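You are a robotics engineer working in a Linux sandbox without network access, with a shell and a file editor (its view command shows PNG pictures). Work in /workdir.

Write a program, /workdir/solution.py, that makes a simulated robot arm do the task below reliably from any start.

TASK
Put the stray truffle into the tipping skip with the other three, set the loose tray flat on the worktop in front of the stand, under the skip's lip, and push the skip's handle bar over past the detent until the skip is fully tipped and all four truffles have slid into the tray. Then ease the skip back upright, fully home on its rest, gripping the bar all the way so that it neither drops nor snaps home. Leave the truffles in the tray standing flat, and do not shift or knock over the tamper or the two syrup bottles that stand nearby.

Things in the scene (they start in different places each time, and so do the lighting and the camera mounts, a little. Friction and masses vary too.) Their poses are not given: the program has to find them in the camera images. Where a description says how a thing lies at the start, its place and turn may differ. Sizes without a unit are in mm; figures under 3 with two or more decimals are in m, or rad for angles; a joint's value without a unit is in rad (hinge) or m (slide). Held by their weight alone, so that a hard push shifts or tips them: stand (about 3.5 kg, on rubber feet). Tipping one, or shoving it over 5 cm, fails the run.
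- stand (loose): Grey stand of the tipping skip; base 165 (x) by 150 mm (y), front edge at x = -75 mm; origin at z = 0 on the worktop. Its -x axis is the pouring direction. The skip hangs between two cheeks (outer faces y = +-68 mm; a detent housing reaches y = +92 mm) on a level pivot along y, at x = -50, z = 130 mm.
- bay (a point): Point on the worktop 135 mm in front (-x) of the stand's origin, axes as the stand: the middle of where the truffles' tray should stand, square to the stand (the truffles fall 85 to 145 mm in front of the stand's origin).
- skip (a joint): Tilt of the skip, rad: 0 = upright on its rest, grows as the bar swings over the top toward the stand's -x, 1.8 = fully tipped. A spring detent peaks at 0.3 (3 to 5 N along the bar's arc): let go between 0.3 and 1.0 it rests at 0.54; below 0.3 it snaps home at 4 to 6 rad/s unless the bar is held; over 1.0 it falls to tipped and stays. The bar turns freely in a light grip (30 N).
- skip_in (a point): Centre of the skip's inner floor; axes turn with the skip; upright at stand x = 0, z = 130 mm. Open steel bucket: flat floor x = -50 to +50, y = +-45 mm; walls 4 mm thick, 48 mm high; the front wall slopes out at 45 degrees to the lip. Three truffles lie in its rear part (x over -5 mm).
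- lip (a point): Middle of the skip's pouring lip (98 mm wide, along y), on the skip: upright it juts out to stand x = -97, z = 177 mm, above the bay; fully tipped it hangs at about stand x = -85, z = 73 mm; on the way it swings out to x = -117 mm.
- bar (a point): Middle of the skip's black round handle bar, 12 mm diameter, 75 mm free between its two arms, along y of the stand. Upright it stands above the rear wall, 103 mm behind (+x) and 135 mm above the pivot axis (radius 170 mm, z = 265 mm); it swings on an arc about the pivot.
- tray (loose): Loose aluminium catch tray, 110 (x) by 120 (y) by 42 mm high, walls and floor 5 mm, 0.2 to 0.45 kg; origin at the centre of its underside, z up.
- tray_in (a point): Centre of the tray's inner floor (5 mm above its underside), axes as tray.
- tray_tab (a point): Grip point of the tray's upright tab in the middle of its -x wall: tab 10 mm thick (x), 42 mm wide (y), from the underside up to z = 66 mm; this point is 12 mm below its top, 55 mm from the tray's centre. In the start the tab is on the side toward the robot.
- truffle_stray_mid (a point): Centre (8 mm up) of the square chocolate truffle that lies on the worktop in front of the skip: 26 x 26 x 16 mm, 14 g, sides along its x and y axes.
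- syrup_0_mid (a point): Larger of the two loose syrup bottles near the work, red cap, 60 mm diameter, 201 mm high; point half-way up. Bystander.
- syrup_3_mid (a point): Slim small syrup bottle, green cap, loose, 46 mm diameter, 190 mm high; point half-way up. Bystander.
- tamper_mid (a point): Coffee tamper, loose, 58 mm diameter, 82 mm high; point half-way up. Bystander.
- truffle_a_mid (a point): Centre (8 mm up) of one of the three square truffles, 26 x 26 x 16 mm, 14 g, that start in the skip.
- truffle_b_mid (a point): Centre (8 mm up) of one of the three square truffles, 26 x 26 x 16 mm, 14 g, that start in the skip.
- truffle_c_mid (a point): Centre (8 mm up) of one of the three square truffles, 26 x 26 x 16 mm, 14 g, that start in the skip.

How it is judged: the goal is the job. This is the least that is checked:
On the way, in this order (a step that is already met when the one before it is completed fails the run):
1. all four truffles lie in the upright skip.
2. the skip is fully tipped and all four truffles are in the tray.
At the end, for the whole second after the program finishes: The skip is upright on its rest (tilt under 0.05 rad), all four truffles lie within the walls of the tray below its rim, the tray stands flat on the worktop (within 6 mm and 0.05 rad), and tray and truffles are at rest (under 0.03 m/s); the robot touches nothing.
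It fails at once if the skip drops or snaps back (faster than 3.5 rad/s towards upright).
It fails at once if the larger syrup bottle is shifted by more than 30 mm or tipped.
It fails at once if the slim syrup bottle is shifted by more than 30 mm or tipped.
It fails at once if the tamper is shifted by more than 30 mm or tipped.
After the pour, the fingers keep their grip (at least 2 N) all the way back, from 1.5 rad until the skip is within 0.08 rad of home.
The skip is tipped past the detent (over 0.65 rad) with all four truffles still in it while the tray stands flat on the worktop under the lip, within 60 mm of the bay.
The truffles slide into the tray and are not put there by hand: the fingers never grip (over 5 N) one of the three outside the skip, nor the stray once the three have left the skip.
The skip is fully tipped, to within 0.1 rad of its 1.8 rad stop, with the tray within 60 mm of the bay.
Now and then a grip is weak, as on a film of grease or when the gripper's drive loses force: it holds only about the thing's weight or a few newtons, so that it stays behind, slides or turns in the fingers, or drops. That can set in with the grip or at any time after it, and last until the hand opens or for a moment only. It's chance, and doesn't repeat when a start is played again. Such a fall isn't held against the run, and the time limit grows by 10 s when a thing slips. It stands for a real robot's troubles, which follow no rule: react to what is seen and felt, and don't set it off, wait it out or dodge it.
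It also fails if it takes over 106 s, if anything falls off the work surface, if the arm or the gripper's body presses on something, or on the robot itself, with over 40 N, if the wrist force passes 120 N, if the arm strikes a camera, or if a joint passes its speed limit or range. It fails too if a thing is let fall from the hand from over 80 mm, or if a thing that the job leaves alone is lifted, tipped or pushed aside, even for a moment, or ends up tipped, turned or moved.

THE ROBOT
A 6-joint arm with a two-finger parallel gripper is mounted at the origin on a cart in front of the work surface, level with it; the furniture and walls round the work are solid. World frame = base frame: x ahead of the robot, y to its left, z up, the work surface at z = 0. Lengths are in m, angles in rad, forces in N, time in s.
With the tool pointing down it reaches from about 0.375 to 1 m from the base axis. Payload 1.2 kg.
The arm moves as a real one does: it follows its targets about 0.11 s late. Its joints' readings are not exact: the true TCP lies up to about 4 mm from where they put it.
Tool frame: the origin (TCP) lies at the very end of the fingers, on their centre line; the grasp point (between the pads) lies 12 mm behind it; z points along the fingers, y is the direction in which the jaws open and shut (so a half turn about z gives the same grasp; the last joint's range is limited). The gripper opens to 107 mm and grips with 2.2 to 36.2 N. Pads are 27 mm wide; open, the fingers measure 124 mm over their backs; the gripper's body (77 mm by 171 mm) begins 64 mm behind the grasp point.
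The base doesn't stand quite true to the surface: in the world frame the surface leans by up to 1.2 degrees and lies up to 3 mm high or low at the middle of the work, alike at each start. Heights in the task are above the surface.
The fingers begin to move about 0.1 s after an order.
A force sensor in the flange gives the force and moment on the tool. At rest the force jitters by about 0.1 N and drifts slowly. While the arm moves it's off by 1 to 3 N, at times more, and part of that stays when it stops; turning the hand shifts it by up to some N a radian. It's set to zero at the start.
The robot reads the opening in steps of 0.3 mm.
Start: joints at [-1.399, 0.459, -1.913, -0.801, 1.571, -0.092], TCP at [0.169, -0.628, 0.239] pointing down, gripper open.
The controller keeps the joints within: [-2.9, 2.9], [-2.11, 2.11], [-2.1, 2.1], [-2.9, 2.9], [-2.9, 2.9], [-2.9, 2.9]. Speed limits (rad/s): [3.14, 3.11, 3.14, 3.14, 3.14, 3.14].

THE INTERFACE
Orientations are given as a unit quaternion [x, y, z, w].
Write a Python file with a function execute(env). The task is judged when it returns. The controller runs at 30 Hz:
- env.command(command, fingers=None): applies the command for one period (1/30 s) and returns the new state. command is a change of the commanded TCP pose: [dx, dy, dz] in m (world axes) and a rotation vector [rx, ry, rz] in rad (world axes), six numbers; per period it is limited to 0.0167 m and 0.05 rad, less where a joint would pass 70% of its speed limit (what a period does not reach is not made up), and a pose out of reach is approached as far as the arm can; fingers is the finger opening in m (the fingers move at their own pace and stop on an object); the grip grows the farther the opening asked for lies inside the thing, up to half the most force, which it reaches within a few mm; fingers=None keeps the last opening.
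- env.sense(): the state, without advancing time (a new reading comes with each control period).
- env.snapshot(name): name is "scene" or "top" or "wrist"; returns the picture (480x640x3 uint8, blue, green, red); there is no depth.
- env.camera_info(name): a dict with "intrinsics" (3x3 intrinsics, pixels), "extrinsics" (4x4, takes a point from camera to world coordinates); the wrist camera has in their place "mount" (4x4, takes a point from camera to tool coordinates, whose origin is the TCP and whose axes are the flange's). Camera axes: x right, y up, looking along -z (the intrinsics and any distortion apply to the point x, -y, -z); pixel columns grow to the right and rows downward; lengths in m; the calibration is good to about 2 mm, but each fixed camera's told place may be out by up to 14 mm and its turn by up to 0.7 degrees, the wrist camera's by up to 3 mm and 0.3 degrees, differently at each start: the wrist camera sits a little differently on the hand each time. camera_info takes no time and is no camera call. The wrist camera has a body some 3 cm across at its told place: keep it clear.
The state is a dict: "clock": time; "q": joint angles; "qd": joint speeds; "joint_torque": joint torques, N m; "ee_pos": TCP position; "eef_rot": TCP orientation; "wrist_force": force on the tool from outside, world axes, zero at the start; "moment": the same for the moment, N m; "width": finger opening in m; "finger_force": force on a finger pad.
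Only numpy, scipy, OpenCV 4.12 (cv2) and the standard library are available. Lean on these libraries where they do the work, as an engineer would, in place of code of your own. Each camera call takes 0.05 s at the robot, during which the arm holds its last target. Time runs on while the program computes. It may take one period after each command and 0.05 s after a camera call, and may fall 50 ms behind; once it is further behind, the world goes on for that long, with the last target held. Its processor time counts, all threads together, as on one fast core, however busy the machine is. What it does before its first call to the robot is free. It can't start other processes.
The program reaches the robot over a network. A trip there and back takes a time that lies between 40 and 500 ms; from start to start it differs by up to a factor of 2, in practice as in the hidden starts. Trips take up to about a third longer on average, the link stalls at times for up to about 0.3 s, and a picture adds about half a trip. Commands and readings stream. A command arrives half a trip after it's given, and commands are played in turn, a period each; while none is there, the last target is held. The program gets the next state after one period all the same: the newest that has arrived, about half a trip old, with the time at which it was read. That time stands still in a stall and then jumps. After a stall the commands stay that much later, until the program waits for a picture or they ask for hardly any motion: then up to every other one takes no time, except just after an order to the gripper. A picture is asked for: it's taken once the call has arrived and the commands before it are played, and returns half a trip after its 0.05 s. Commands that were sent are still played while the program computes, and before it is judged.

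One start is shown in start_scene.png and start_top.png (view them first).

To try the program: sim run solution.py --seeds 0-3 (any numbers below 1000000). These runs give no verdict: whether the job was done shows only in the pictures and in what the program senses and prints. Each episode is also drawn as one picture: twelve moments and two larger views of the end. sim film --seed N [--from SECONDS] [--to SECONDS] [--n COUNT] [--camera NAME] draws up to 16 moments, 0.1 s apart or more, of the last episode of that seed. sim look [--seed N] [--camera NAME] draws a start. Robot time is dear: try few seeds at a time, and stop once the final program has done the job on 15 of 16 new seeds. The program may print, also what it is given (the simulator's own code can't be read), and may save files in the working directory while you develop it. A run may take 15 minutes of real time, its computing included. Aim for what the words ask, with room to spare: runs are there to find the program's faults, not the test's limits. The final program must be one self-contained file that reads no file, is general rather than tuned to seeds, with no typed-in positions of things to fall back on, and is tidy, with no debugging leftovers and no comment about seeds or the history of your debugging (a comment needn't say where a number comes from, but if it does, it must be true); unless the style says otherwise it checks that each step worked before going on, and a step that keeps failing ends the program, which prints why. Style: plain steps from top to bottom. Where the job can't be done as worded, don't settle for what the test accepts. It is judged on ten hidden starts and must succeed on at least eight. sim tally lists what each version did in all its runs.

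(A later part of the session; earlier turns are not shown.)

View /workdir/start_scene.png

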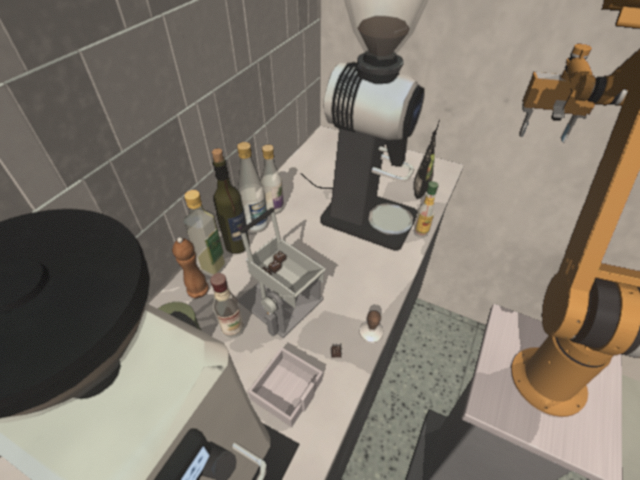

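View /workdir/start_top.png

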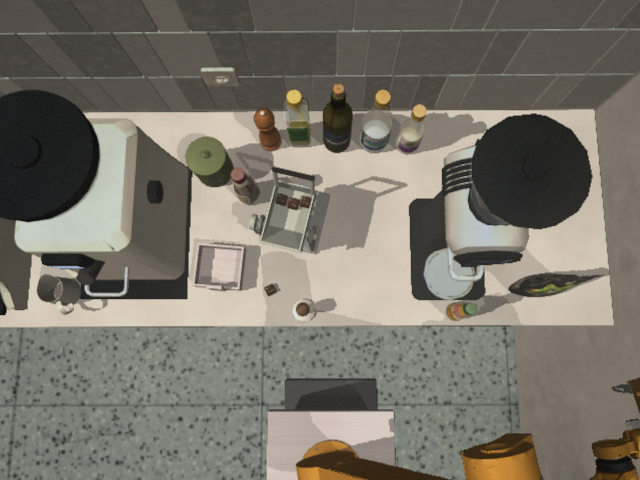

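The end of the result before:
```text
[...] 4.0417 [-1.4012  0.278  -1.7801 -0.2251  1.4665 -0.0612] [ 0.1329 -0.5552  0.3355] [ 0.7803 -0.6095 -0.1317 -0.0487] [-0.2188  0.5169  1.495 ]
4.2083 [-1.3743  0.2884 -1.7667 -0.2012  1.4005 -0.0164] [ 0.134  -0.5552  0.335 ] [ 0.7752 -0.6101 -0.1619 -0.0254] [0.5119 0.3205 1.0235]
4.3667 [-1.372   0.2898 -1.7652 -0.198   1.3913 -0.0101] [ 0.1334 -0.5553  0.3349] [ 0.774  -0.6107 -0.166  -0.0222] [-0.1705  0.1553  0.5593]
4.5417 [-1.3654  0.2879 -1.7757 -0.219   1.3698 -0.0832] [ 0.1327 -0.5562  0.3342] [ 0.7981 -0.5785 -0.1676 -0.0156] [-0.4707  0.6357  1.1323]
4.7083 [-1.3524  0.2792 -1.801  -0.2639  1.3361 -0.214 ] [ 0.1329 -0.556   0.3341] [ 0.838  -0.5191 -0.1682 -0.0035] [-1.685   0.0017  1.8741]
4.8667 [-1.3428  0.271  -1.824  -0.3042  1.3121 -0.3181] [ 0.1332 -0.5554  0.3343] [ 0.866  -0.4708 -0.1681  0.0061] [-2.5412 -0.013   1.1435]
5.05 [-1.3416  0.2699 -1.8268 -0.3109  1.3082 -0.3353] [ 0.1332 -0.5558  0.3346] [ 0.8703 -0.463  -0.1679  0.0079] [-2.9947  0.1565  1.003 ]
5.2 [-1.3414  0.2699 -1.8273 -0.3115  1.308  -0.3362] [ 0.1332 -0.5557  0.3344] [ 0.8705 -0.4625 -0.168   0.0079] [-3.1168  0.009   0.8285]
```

```bash
cd /workdir; cat > kin.py <<'E'
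import pickle,numpy as np
from scipy.spatial.transform import Rotation as R
from scipy.optimize import least_squares
np.set_printoptions(precision=4,suppress=True,linewidth=200)
def rot(a,t): return R.from_euler(a,t).as_matrix()
def fk(q,p,full=False):
    h,a0,l1,l2,l3,l4,e2,e3,yo=p
    A=rot('z',q[0]); P=[A@np.array([a0,yo,h])]
    A=A@rot('y',q[1]); P.append(P[-1]+A@[0,0,l1])
    A=A@rot('y',-q[2]); P.append(P[-1]+A@[e2,0,l2])
    A=A@rot('y',q[3]); P.append(P[-1]+A@[e3,0,l3])
    return A,P
if __name__=='__main__':
    D,L=pickle.load(open('d/p0.pkl','rb'))
    for s in L[::15]:
        A,P=fk(s['q'],np.ones(9)); print(s['q']); print(A.T@R.from_quat(s['eef_rot']).as_matrix())
E
python3 kin.py
python3 -c "
import pickle,numpy as np,cv2
D,L=pickle.load(open('d/p0.pkl','rb'))
im,ci=D['top'];K=ci['intrinsics'];T=ci['extrinsics']
xs=np.arange(1.0,0.25,-.001);ys=np.arange(.6,-.7,-.001)
Y,X=np.meshgrid(ys,xs);P=np.stack([X,Y,0*X],-1);c=(P-T[:3,3])@T[:3,:3]
u=K[0,0]*c[...,0]/-c[...,2]+K[0,2];v=K[1,1]*c[...,1]/c[...,2]+K[1,2]
o=cv2.remap(im,u.astype('f'),v.astype('f'),cv2.INTER_CUBIC)
for i in range(0,750,100): cv2.line(o,(0,i),(1300,i),(255,0,0));cv2.putText(o,'%.1f'%(1-i/1000),(0,i+12),0,.5,(0,0,255))
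for i in range(0,1300,100): cv2.line(o,(i,0),(i,750),(255,0,0));cv2.putText(o,'%.1f'%(.6-i/1000),(i,740),0,.5,(0,0,255))
cv2.imwrite('m.png',o)"
```

View /workdir/m.png

```text
[-1.3994  0.4585 -1.9129 -0.8     1.5708 -0.0924]
[[-0.      0.      1.    ]
 [ 0.0923 -0.9957  0.    ]
 [ 0.9957  0.0923 -0.    ]]
[-1.3994  0.3798 -1.8426 -0.6511  1.5708 -0.0924]
[[-0.      0.      1.    ]
 [ 0.0923 -0.9957  0.    ]
 [ 0.9957  0.0923 -0.    ]]
[-1.3959  0.3169 -1.8307 -0.5696  1.5708 -0.0881]
[[-0.      0.      1.    ]
 [ 0.088  -0.9961  0.    ]
 [ 0.9961  0.088   0.    ]]
[-1.3783  0.2203 -1.9599 -0.6095  1.5708 -0.0713]
[[-0.      0.      1.    ]
 [ 0.0712 -0.9975  0.    ]
 [ 0.9975  0.0712  0.    ]]
[-1.4395  0.2039 -1.9823 -0.6155  1.5708 -0.1307]
[[ 0.     -0.      1.    ]
 [ 0.1303 -0.9915 -0.    ]
 [ 0.9915  0.1303 -0.    ]]
[-1.4465  0.2373 -1.8708 -0.3887  1.5891 -0.1418]
[[-0.0026  0.0181  0.9998]
 [ 0.1413 -0.9898  0.0183]
 [ 0.99    0.1414 -0.    ]]
[-1.4375  0.2678 -1.7972 -0.2516  1.5581 -0.1214]
[[ 0.0015 -0.0126  0.9999]
 [ 0.1211 -0.9926 -0.0127]
 [ 0.9926  0.1211  0.    ]]
[-1.372   0.2898 -1.7652 -0.198   1.3913 -0.0101]
[[ 0.0018 -0.1785  0.9839]
 [ 0.0099 -0.9839 -0.1785]
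 [ 0.9999  0.0101  0.    ]]
[-1.3428  0.271  -1.824  -0.3042  1.3121 -0.3181]
[[ 0.08   -0.243   0.9667]
 [ 0.3024 -0.9182 -0.2558]
 [ 0.9498  0.3128  0.    ]]
```

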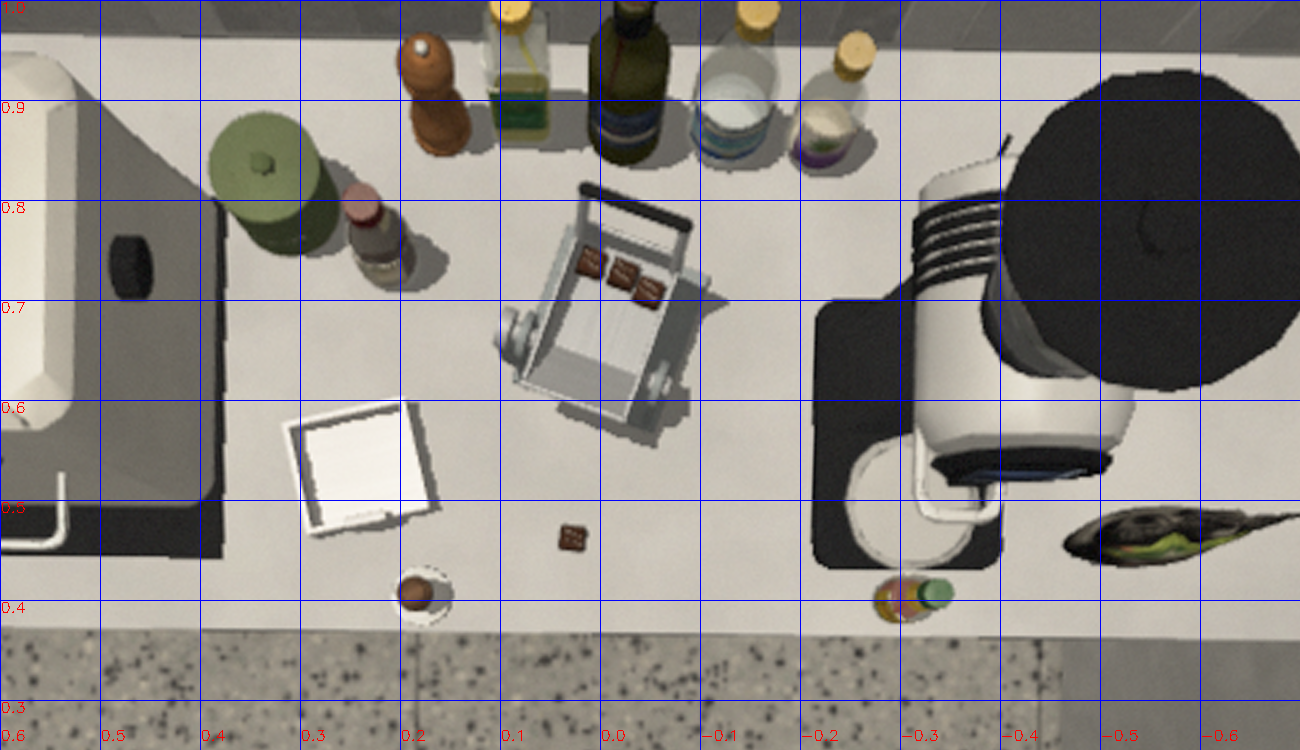

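```bash
cd /workdir; cat > kin.py <<'E'
import pickle,numpy as np,glob
from scipy.spatial.transform import Rotation as R
from scipy.optimize import least_squares
np.set_printoptions(precision=4,suppress=True,linewidth=200)
def rot(a,t): return R.from_euler(a,t).as_matrix()
def fk(q,p):
    h,a0,l1,l2,l3,l4,e2,e3,yo=p
    A=rot('z',q[0]); P=[A@np.array([a0,yo,h])]
    A=A@rot('y',q[1]); P.append(P[-1]+A@[0,0,l1])
    A=A@rot('y',-q[2]); P.append(P[-1]+A@[e2,0,l2])
    A=A@rot('y',q[3]); P.append(P[-1]+A@[e3,0,l3])
    A=A@rot('z',q[4]-np.pi/2); P.append(P[-1]+A@[l4,0,0])
    A=A@np.array([[0,0,1],[0,-1,0],[1,0,0]])@rot('z',q[5])
    return A,P
if __name__=='__main__':
    D,L=pickle.load(open('d/p0.pkl','rb'))
    r=least_squares(lambda p:np.concatenate([fk(s['q'],p)[1][-1]-s['ee_pos'] for s in L]),np.ones(9)*.1)
    print(r.x,abs(r.fun).max()); s=L[-1]; print(fk(s['q'],r.x)[0].T@R.from_quat(s['eef_rot']).as_matrix())
E
python3 kin.py
```

```text
[ 0.2636 -0.      0.5184  0.3791  0.1538  0.2178 -0.     -0.      0.06  ] 3.3306690738754696e-16
[[ 1.  0.  0.]
 [-0.  1.  0.]
 [-0. -0.  1.]]
```

```bash
cd /workdir; mkdir -p top; for s in $(seq 0 47); do f=$(sim look --seed $s --camera top | awk '{print $2}'); cp $f top/$s.png; done; python3 -c "
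import cv2,numpy as np
I=[cv2.imread(f'top/{i}.png')[120:350,160:480] for i in range(6,42)]
cv2.imwrite('m.png',np.vstack([np.hstack(I[i:i+6]) for i in range(0,36,6)]))"
```

View /workdir/m.png

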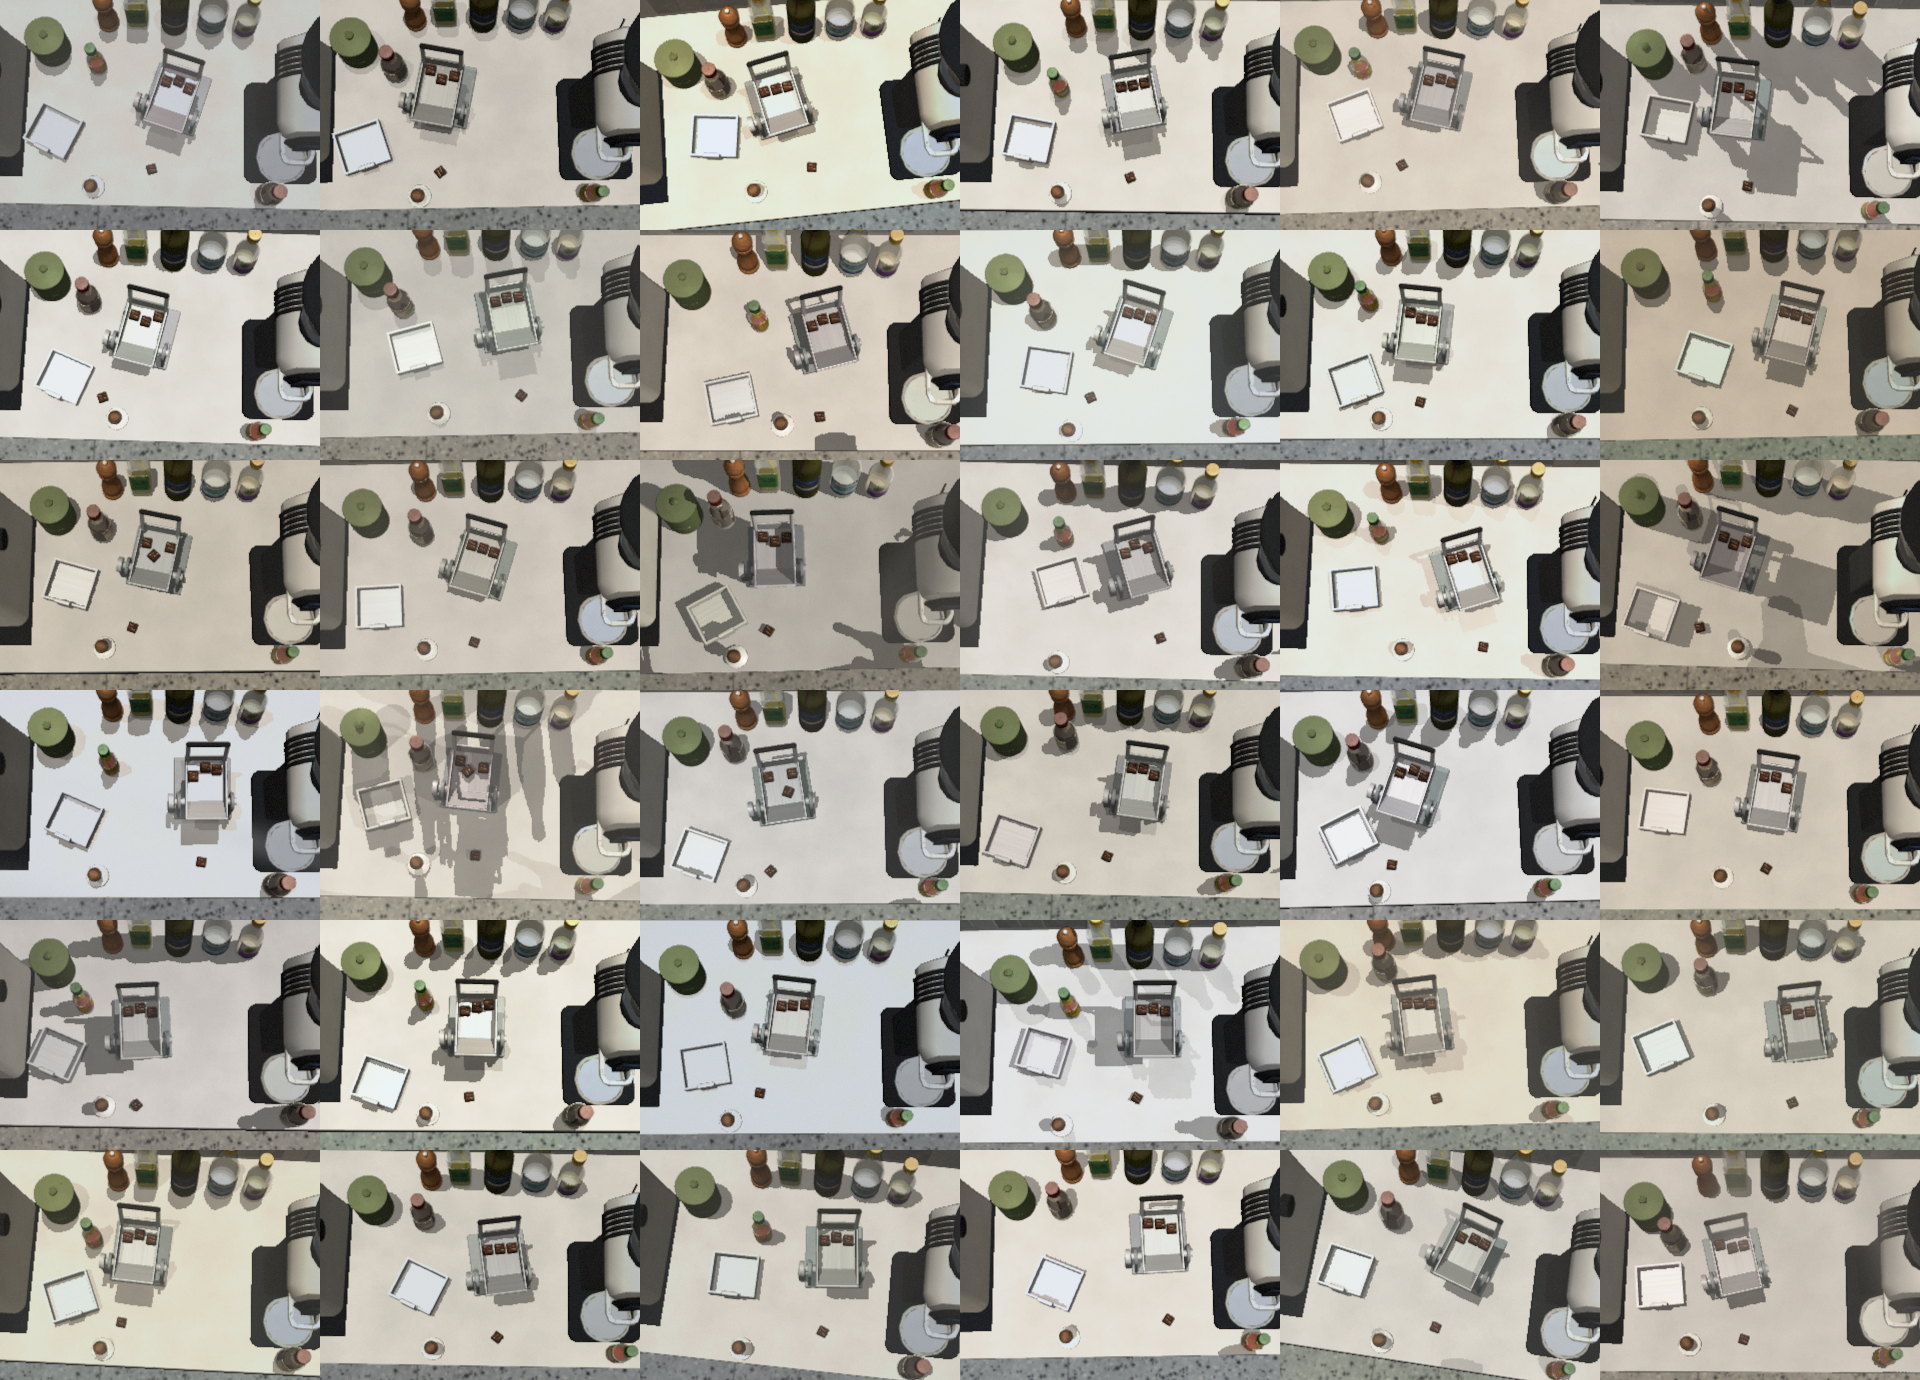

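```bash
cd /workdir; cat > arm.py <<'E'
import cv2
import numpy as np
from scipy import ndimage
from scipy.interpolate import PchipInterpolator
from scipy.optimize import least_squares
from scipy.spatial.transform import Rotation

DT = 1 / 30
UP = np.array([0.0, 0.0, 1.0])


class Failed(Exception):
    """A step that did not work; the message says why."""


def pose(xyz=(0, 0, 0), yaw=0.0, pitch=0.0, roll=0.0):
    T = np.eye(4)
    T[:3, :3] = Rotation.from_euler("ZYX", [yaw, pitch, roll]).as_matrix()
    T[:3, 3] = xyz
    return T


def apply(T, points):
    return np.asarray(points, float) @ T[:3, :3].T + T[:3, 3]


def shifted(T, offset):
    return pose(offset) @ T


def at_height(T, z):
    return shifted(T, (z - T[2, 3]) * UP)


def yaw_of(T):
    return np.arctan2(T[1, 0], T[0, 0])


def difference(A, B):
    """The command that takes pose A to pose B."""
    return np.r_[B[:3, 3] - A[:3, 3], Rotation.from_matrix(B[:3, :3] @ A[:3, :3].T).as_rotvec()]


# ---------------------------------------------------------------- the arm

# Link lengths, fitted to the robot's own joint and TCP readings.
SHOULDER, UPPER_ARM, FOREARM, WRIST, HAND, SIDE = 0.2636, 0.5184, 0.3791, 0.1538, 0.2178, 0.06
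FLANGE = np.array([[0, 0, 1, HAND], [0, -1, 0, 0], [1, 0, 0, 0], [0, 0, 0, 1]], float)
DOWN = pose(pitch=np.pi)  # fingers down, jaws along y, camera on the -x side


def forward(q):
    return (pose(yaw=q[0]) @ pose((0, SIDE, SHOULDER), pitch=q[1]) @ pose((0, 0, UPPER_ARM), pitch=-q[2])
            @ pose((0, 0, FOREARM), pitch=q[3]) @ pose((0, 0, WRIST), yaw=q[4] - np.pi / 2)
            @ FLANGE @ pose(yaw=q[5]))


def inverse(T):
    """Joints for tool pose T with the wrist folded towards the base; None if out of reach."""
    centre = apply(T, (0, 0, -HAND))
    q1 = np.arctan2(centre[1], centre[0]) - np.arcsin(SIDE / np.hypot(*centre[:2]))
    centre, z = apply(pose(yaw=-q1), [centre, T[:3, 2]])
    pitch = np.arctan2(z[2], -z[0]) % (2 * np.pi)
    r, h = centre[0] - WRIST * np.sin(pitch), centre[2] - WRIST * np.cos(pitch) - SHOULDER
    cosine = (r * r + h * h - UPPER_ARM ** 2 - FOREARM ** 2) / (2 * UPPER_ARM * FOREARM)
    if abs(cosine) > 1:
        return None
    bend = np.arccos(cosine)
    q2 = np.arctan2(r, h) - np.arctan2(FOREARM * np.sin(bend), UPPER_ARM + FOREARM * cosine)
    q = np.array([q1, q2, -bend, pitch - q2 - bend, -np.arccos(-z[1]), 0.0])
    q[5] = yaw_of(np.linalg.inv(forward(q)) @ T)
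    return q


class Arm:
    """Streams smooth paths and keeps account of the commanded pose."""

    def __init__(self, env):
        self.env = env
        self.state = env.sense()
        self.target = self.tool

    @property
    def tool(self):
        T = pose(self.state["ee_pos"])
        T[:3, :3] = Rotation.from_quat(self.state["eef_rot"]).as_matrix()
        return T

    def step(self, T=None, fingers=None):
        T = self.target if T is None else T
        self.state = self.env.command(difference(self.target, T), fingers)
        self.target = T
        return self.state

    def follow(self, path, speed=0.3, turn=1.3):
        """Plays path(s), s from 0 to 1, with a soft start and stop."""
        samples = [path(s) for s in np.linspace(0, 1, 21)]
        steps = np.array([difference(a, b) for a, b in zip(samples, samples[1:])])
        cost = np.maximum(np.linalg.norm(steps[:, :3], axis=1) / speed, np.linalg.norm(steps[:, 3:], axis=1) / turn)
        cost = np.r_[0, np.cumsum(cost + 1e-6)]
        pace = np.convolve(np.ones(int(np.ceil(cost[-1] / DT))), np.hanning(12)[1:-1])
        for s in np.interp(np.cumsum(pace) / pace.sum() * cost[-1], cost, np.linspace(0, 1, 21)):
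            self.step(path(s))

    def move(self, goal, **kw):
        start, change = self.target, difference(self.target, goal)

        def line(s):
            T = shifted(start, s * change[:3])
            T[:3, :3] = Rotation.from_rotvec(s * change[3:]).as_matrix() @ start[:3, :3]
            return T
        self.follow(line, **kw)

    def settle(self):
        for i in range(45):
            s = self.step()
            if np.abs(s["qd"]).max() < 0.01 and np.abs(difference(self.tool, self.target)[:3]).max() < 0.0015:
                break
        return i
E
cat arm.py > p1.py; cat >> p1.py <<'E'
import pickle,hashlib
def execute(env):
    np.set_printoptions(precision=4,suppress=True,linewidth=200)
    a=Arm(env); V=[]
    def snap(n):
        im=env.snapshot(n); a.state=env.sense(); ci=env.camera_info(n)
        V.append((n,im,ci['intrinsics'],ci['extrinsics'] if n!='wrist' else a.tool@ci['mount'],a.tool))
    snap('top');snap('scene')
    q0=a.state['q']
    view=pose((.5,.08,.33))@DOWN
    W=[q0,[-1.25,0.0,-1.9,0.6,0.9,0],[-.6,-0.05,-1.9,1.5,0,0],[-.05,0.15,-1.8,2.1,-.9,0],inverse(view)]
    print(W[-1])
    sp=PchipInterpolator(np.linspace(0,1,5),W)
    a.follow(lambda s:forward(sp(s)),speed=.42)
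    print(a.settle(),a.state['clock'],a.state['q'],difference(a.tool,a.target))
    if np.abs(a.state['q']-W[-1]).max()>.2: return
    a.target=a.tool
    for T in [view,pose((.5,.2,.25))@DOWN,pose((.45,.05,.2),pitch=-.4)@DOWN,pose((.62,.04,.33),pitch=-.15)@DOWN,pose((.55,.04,.32),pitch=-.45)@pose(yaw=np.pi/2)@DOWN,pose((.48,.18,.25),yaw=np.pi/2)@DOWN]:
        a.move(T); print(a.settle(),a.state['clock'],a.state['q'],difference(a.tool,a.target),a.state['wrist_force']); snap('wrist')
    pickle.dump(V,open('/workdir/d/v_%s.pkl'%hashlib.md5(V[0][3].tobytes()).hexdigest()[:4],'wb'))
E
python3 -c "
from arm import *
np.set_printoptions(precision=3,suppress=True,linewidth=200)
for T in [pose((.5,.08,.33))@DOWN,pose((.5,.2,.25))@DOWN,pose((.45,.05,.2),pitch=-.4)@DOWN,pose((.62,.04,.33),pitch=-.15)@DOWN,pose((.55,.04,.32),pitch=-.45)@pose(yaw=np.pi/2)@DOWN,pose((.48,.18,.25),yaw=np.pi/2)@DOWN]:
  q=inverse(T);print(q,abs(forward(q)-T).max(),T[:3,2])
W=[[-1.399, 0.459, -1.913, -0.801, 1.571, -0.092],[-1.25,0.0,-1.9,0.6,0.9,0],[-.6,-0.05,-1.9,1.5,0,0],[-.05,0.15,-1.8,2.1,-.9,0],inverse(pose((.5,.08,.33))@DOWN)]
sp=PchipInterpolator(np.linspace(0,1,5),W)
import kin
for s in np.linspace(0,1,13): P=kin.fk(sp(s),[.2636,0,.5184,.3791,.1538,.2178,0,0,.06])[1]; print(*P[2:])
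"
```

```text
[ 0.04   0.624 -1.315  2.773 -1.571  0.04 ] 6.399836252036616e-16 [ 0.  0. -1.]
[ 0.269  0.749 -1.303  2.66  -1.571  0.269] 3.3306690738754696e-16 [ 0.  0. -1.]
[-0.027  0.47  -1.877  1.966 -1.581 -0.025] 8.326672684688674e-16 [ 0.389  0.    -0.921]
[-0.034  0.779 -0.962  2.822 -1.576 -0.034] 4.440892098500626e-16 [ 0.149  0.    -0.989]
[-0.044  0.48  -1.47   2.313 -1.59  -1.61 ] 3.649504952243026e-16 [ 0.435  0.    -0.9  ]
[ 0.241  0.704 -1.395  2.613 -1.571 -1.329] 3.980599795406407e-16 [ 0.  0. -1.]
[ 0.1435 -0.476   0.4561] [ 0.1698 -0.6275  0.456 ] [ 0.1698 -0.6274  0.2382]
[ 0.1438 -0.424   0.557 ] [ 0.1718 -0.5677  0.51  ] [ 0.117  -0.5121  0.3067]
[ 0.1533 -0.3637  0.6276] [ 0.184  -0.4859  0.5393] [ 0.0693 -0.3973  0.3768]
[ 0.1701 -0.3215  0.6594] [ 0.1991 -0.4089  0.5362] [ 0.0275 -0.3219  0.4341]
[ 0.2143 -0.2809  0.6687] [ 0.2371 -0.3245  0.523 ] [ 0.0244 -0.3004  0.4826]
[ 0.2726 -0.2136  0.6747] [ 0.2771 -0.2187  0.5211] [ 0.0785 -0.308   0.5182]
[ 0.3133 -0.1416  0.6769] [ 0.287  -0.1236  0.5264] [ 0.164  -0.3034  0.5264]
[ 0.3498 -0.0753  0.6711] [ 0.2888 -0.0509  0.532 ] [ 0.2675 -0.2658  0.5037]
[ 0.3917 -0.0069  0.6561] [0.2977 0.0094 0.5355] [ 0.3652 -0.1823  0.457 ]
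[0.4321 0.0385 0.6358] [0.311  0.0445 0.5413] [ 0.409  -0.0959  0.4067]
[0.4876 0.0581 0.6162] [0.3476 0.0587 0.5525] [ 0.4295 -0.0313  0.3719]
[0.5656 0.0759 0.5905] [0.4153 0.0717 0.5582] [0.4613 0.0298 0.3495]
[0.6537 0.0861 0.5478] [0.5    0.08   0.5478] [0.5  0.08 0.33]
```

```bash
cd /workdir; sed -i 's/view=pose((.5,.08,.33))@DOWN/view=pose((.44,.08,.33),pitch=-.15)@DOWN/' p1.py; sim run p1.py --seeds 0
```

```text
seed 0: ran (16.66 s)
  peaks (forces smoothed over 0.04 s; joint_speed as a share of its limit): {'wrist_N': 1.31, 'joint_speed': 0.46}
  printed:
    [ 0.0489  0.4409 -1.5776  2.544  -1.5635  0.0483]
    12 5.5333 [ 0.048   0.4386 -1.5782  2.5439 -1.5632  0.0478] [ 0.0002  0.0005 -0.0008  0.0003  0.0018  0.0003]
    6 6.1 [ 0.0493  0.4423 -1.5774  2.5444 -1.5638  0.0485] [-0.0001 -0.0002  0.0005 -0.0003 -0.0015 -0.0003] [ 5.1133 -9.798   0.5532]
    13 7.6917 [ 0.2691  0.749  -1.3025  2.6613 -1.5715  0.2687] [-0.     -0.0003 -0.0002 -0.0006 -0.0007 -0.0004] [ 5.5345 -9.6221 -0.5006]
    12 9.3083 [-0.0268  0.4721 -1.8746  1.9676 -1.5814 -0.0247] [-0.0006 -0.0002  0.0006 -0.0002 -0.0018 -0.0001] [  4.8197 -10.221    2.843 ]
    13 11.0917 [-0.0333  0.7799 -0.9622  2.8223 -1.5763 -0.0336] [ 0.0001 -0.0006  0.0006 -0.0005 -0.0019 -0.0007] [  4.9136 -10.1176   0.1837]
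    12 13.3417 [-0.0423  0.4813 -1.4698  2.3119 -1.587  -1.609 ] [-0.0003 -0.0002  0.0006  0.002  -0.0003  0.0009] [ 1.5679 -0.6156  1.2839]
    12 15.0 [ 0.2424  0.7044 -1.3947  2.6133 -1.5688 -1.3284] [-0.0002 -0.      0.0003  0.0019  0.0005 -0.    ] [ 1.6167 -0.6762 -0.4487]
seed 0 drawn, picture: /workdir/pics/film_2_0.png
1 run
```

```bash
cd /workdir; ls d; python3 -c "
import pickle,glob,cv2,numpy as np
V=pickle.load(open(glob.glob('d/v_*')[0],'rb'));I=[v[1] for v in V[2:]]
cv2.imwrite('m.png',np.vstack([np.hstack(I[:3]),np.hstack(I[3:])]))"
```

View /workdir/m.png

View /workdir/pics/film_2_0.png

```text
p0.pkl
v_1825.pkl
```

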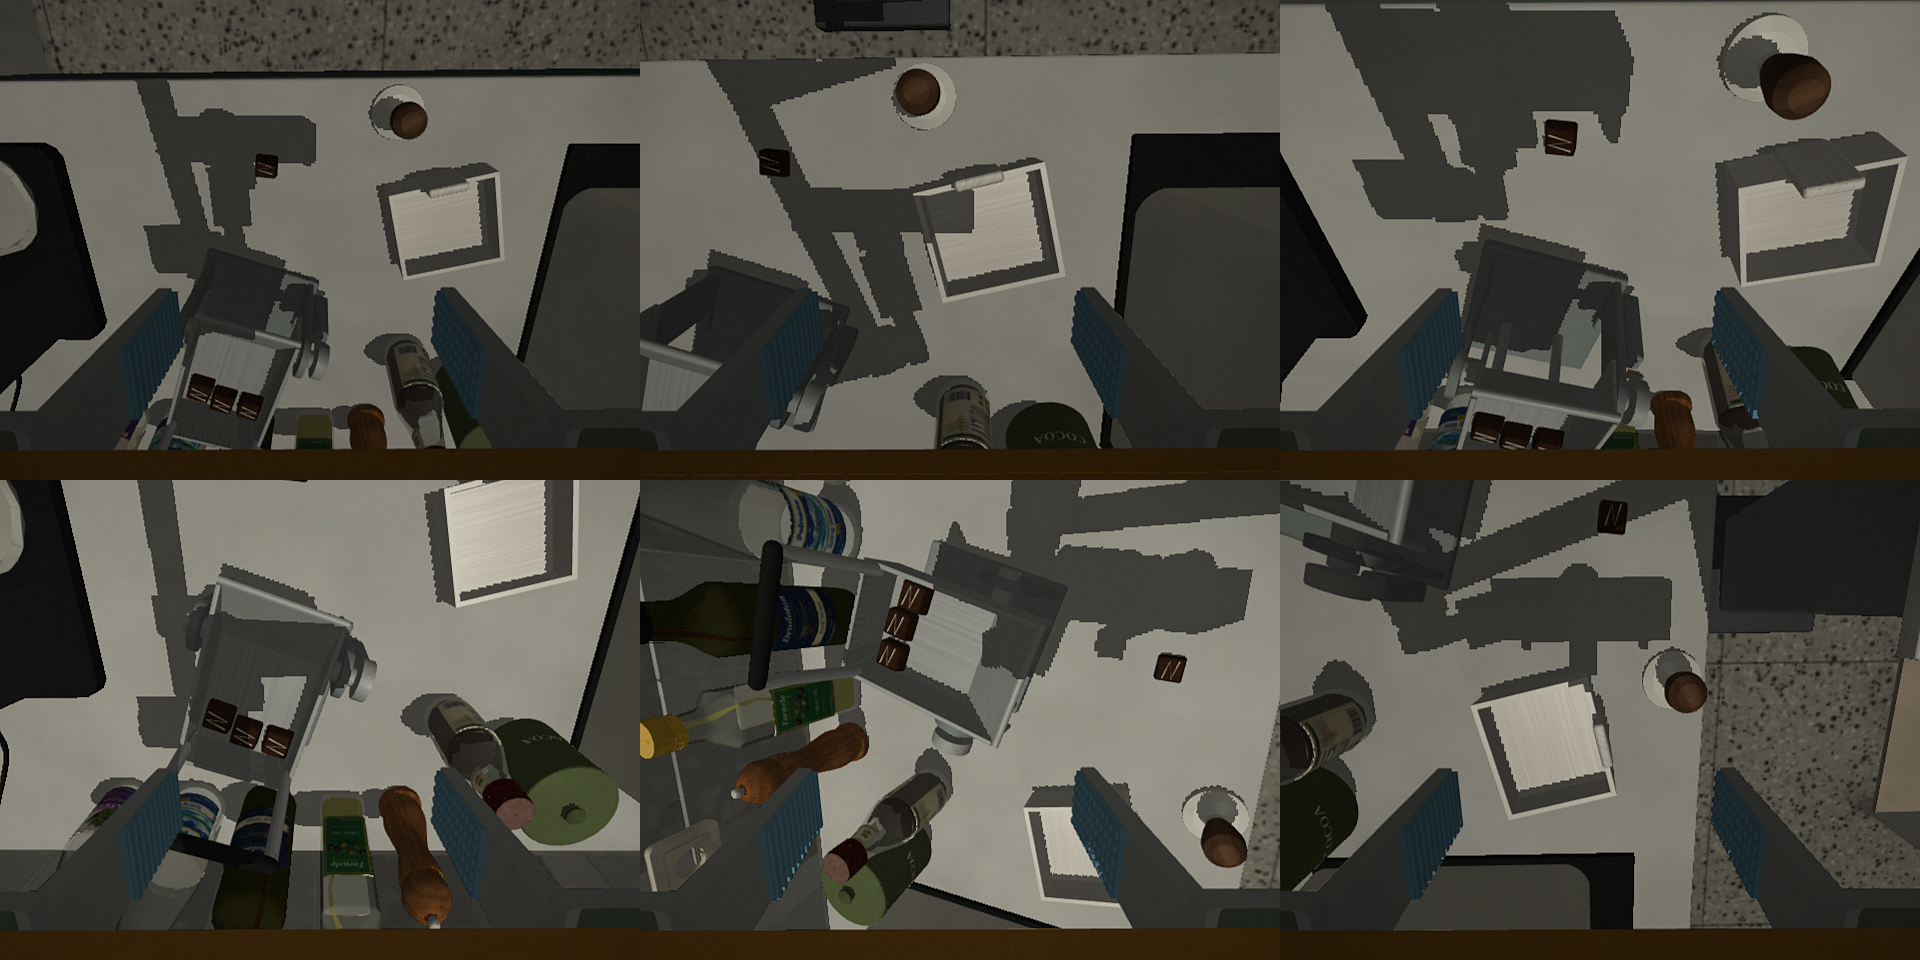

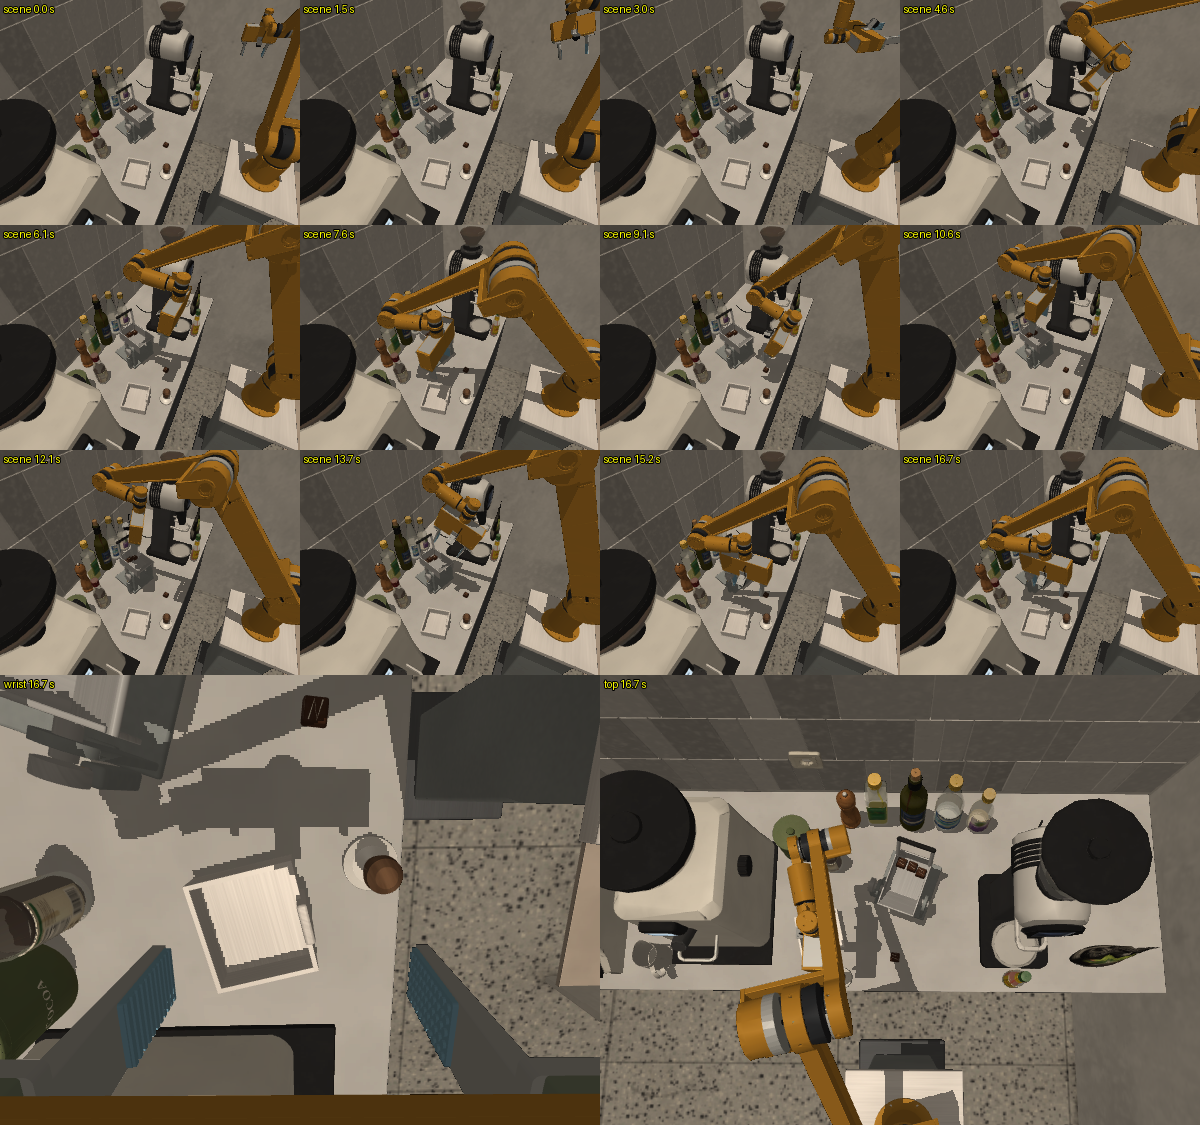

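```bash
cd /workdir; python3 -c "
import pickle,glob,cv2,numpy as np
V=pickle.load(open(glob.glob('d/v_*')[0],'rb'));I=[v[1] for v in V]
def z(i,x,y,s=300): return cv2.resize((255*(I[i][y:y+s,x:x+s]/200.).clip(0,1)**.7).astype('uint8'),(900,900),interpolation=cv2.INTER_CUBIC)
cv2.imwrite('m.png',np.vstack([np.hstack([z(5,110,80,330),z(6,100,20,330)]),np.hstack([z(4,130,180),z(3,230,120,220)])]))
cv2.imwrite('m2.png',np.hstack([cv2.resize(I[0][90:350,380:640],None,fx=3.5,fy=3.5),cv2.resize(I[1][0:260,240:500],None,fx=3.5,fy=3.5)]))"
```

View /workdir/m.png

View /workdir/m2.png

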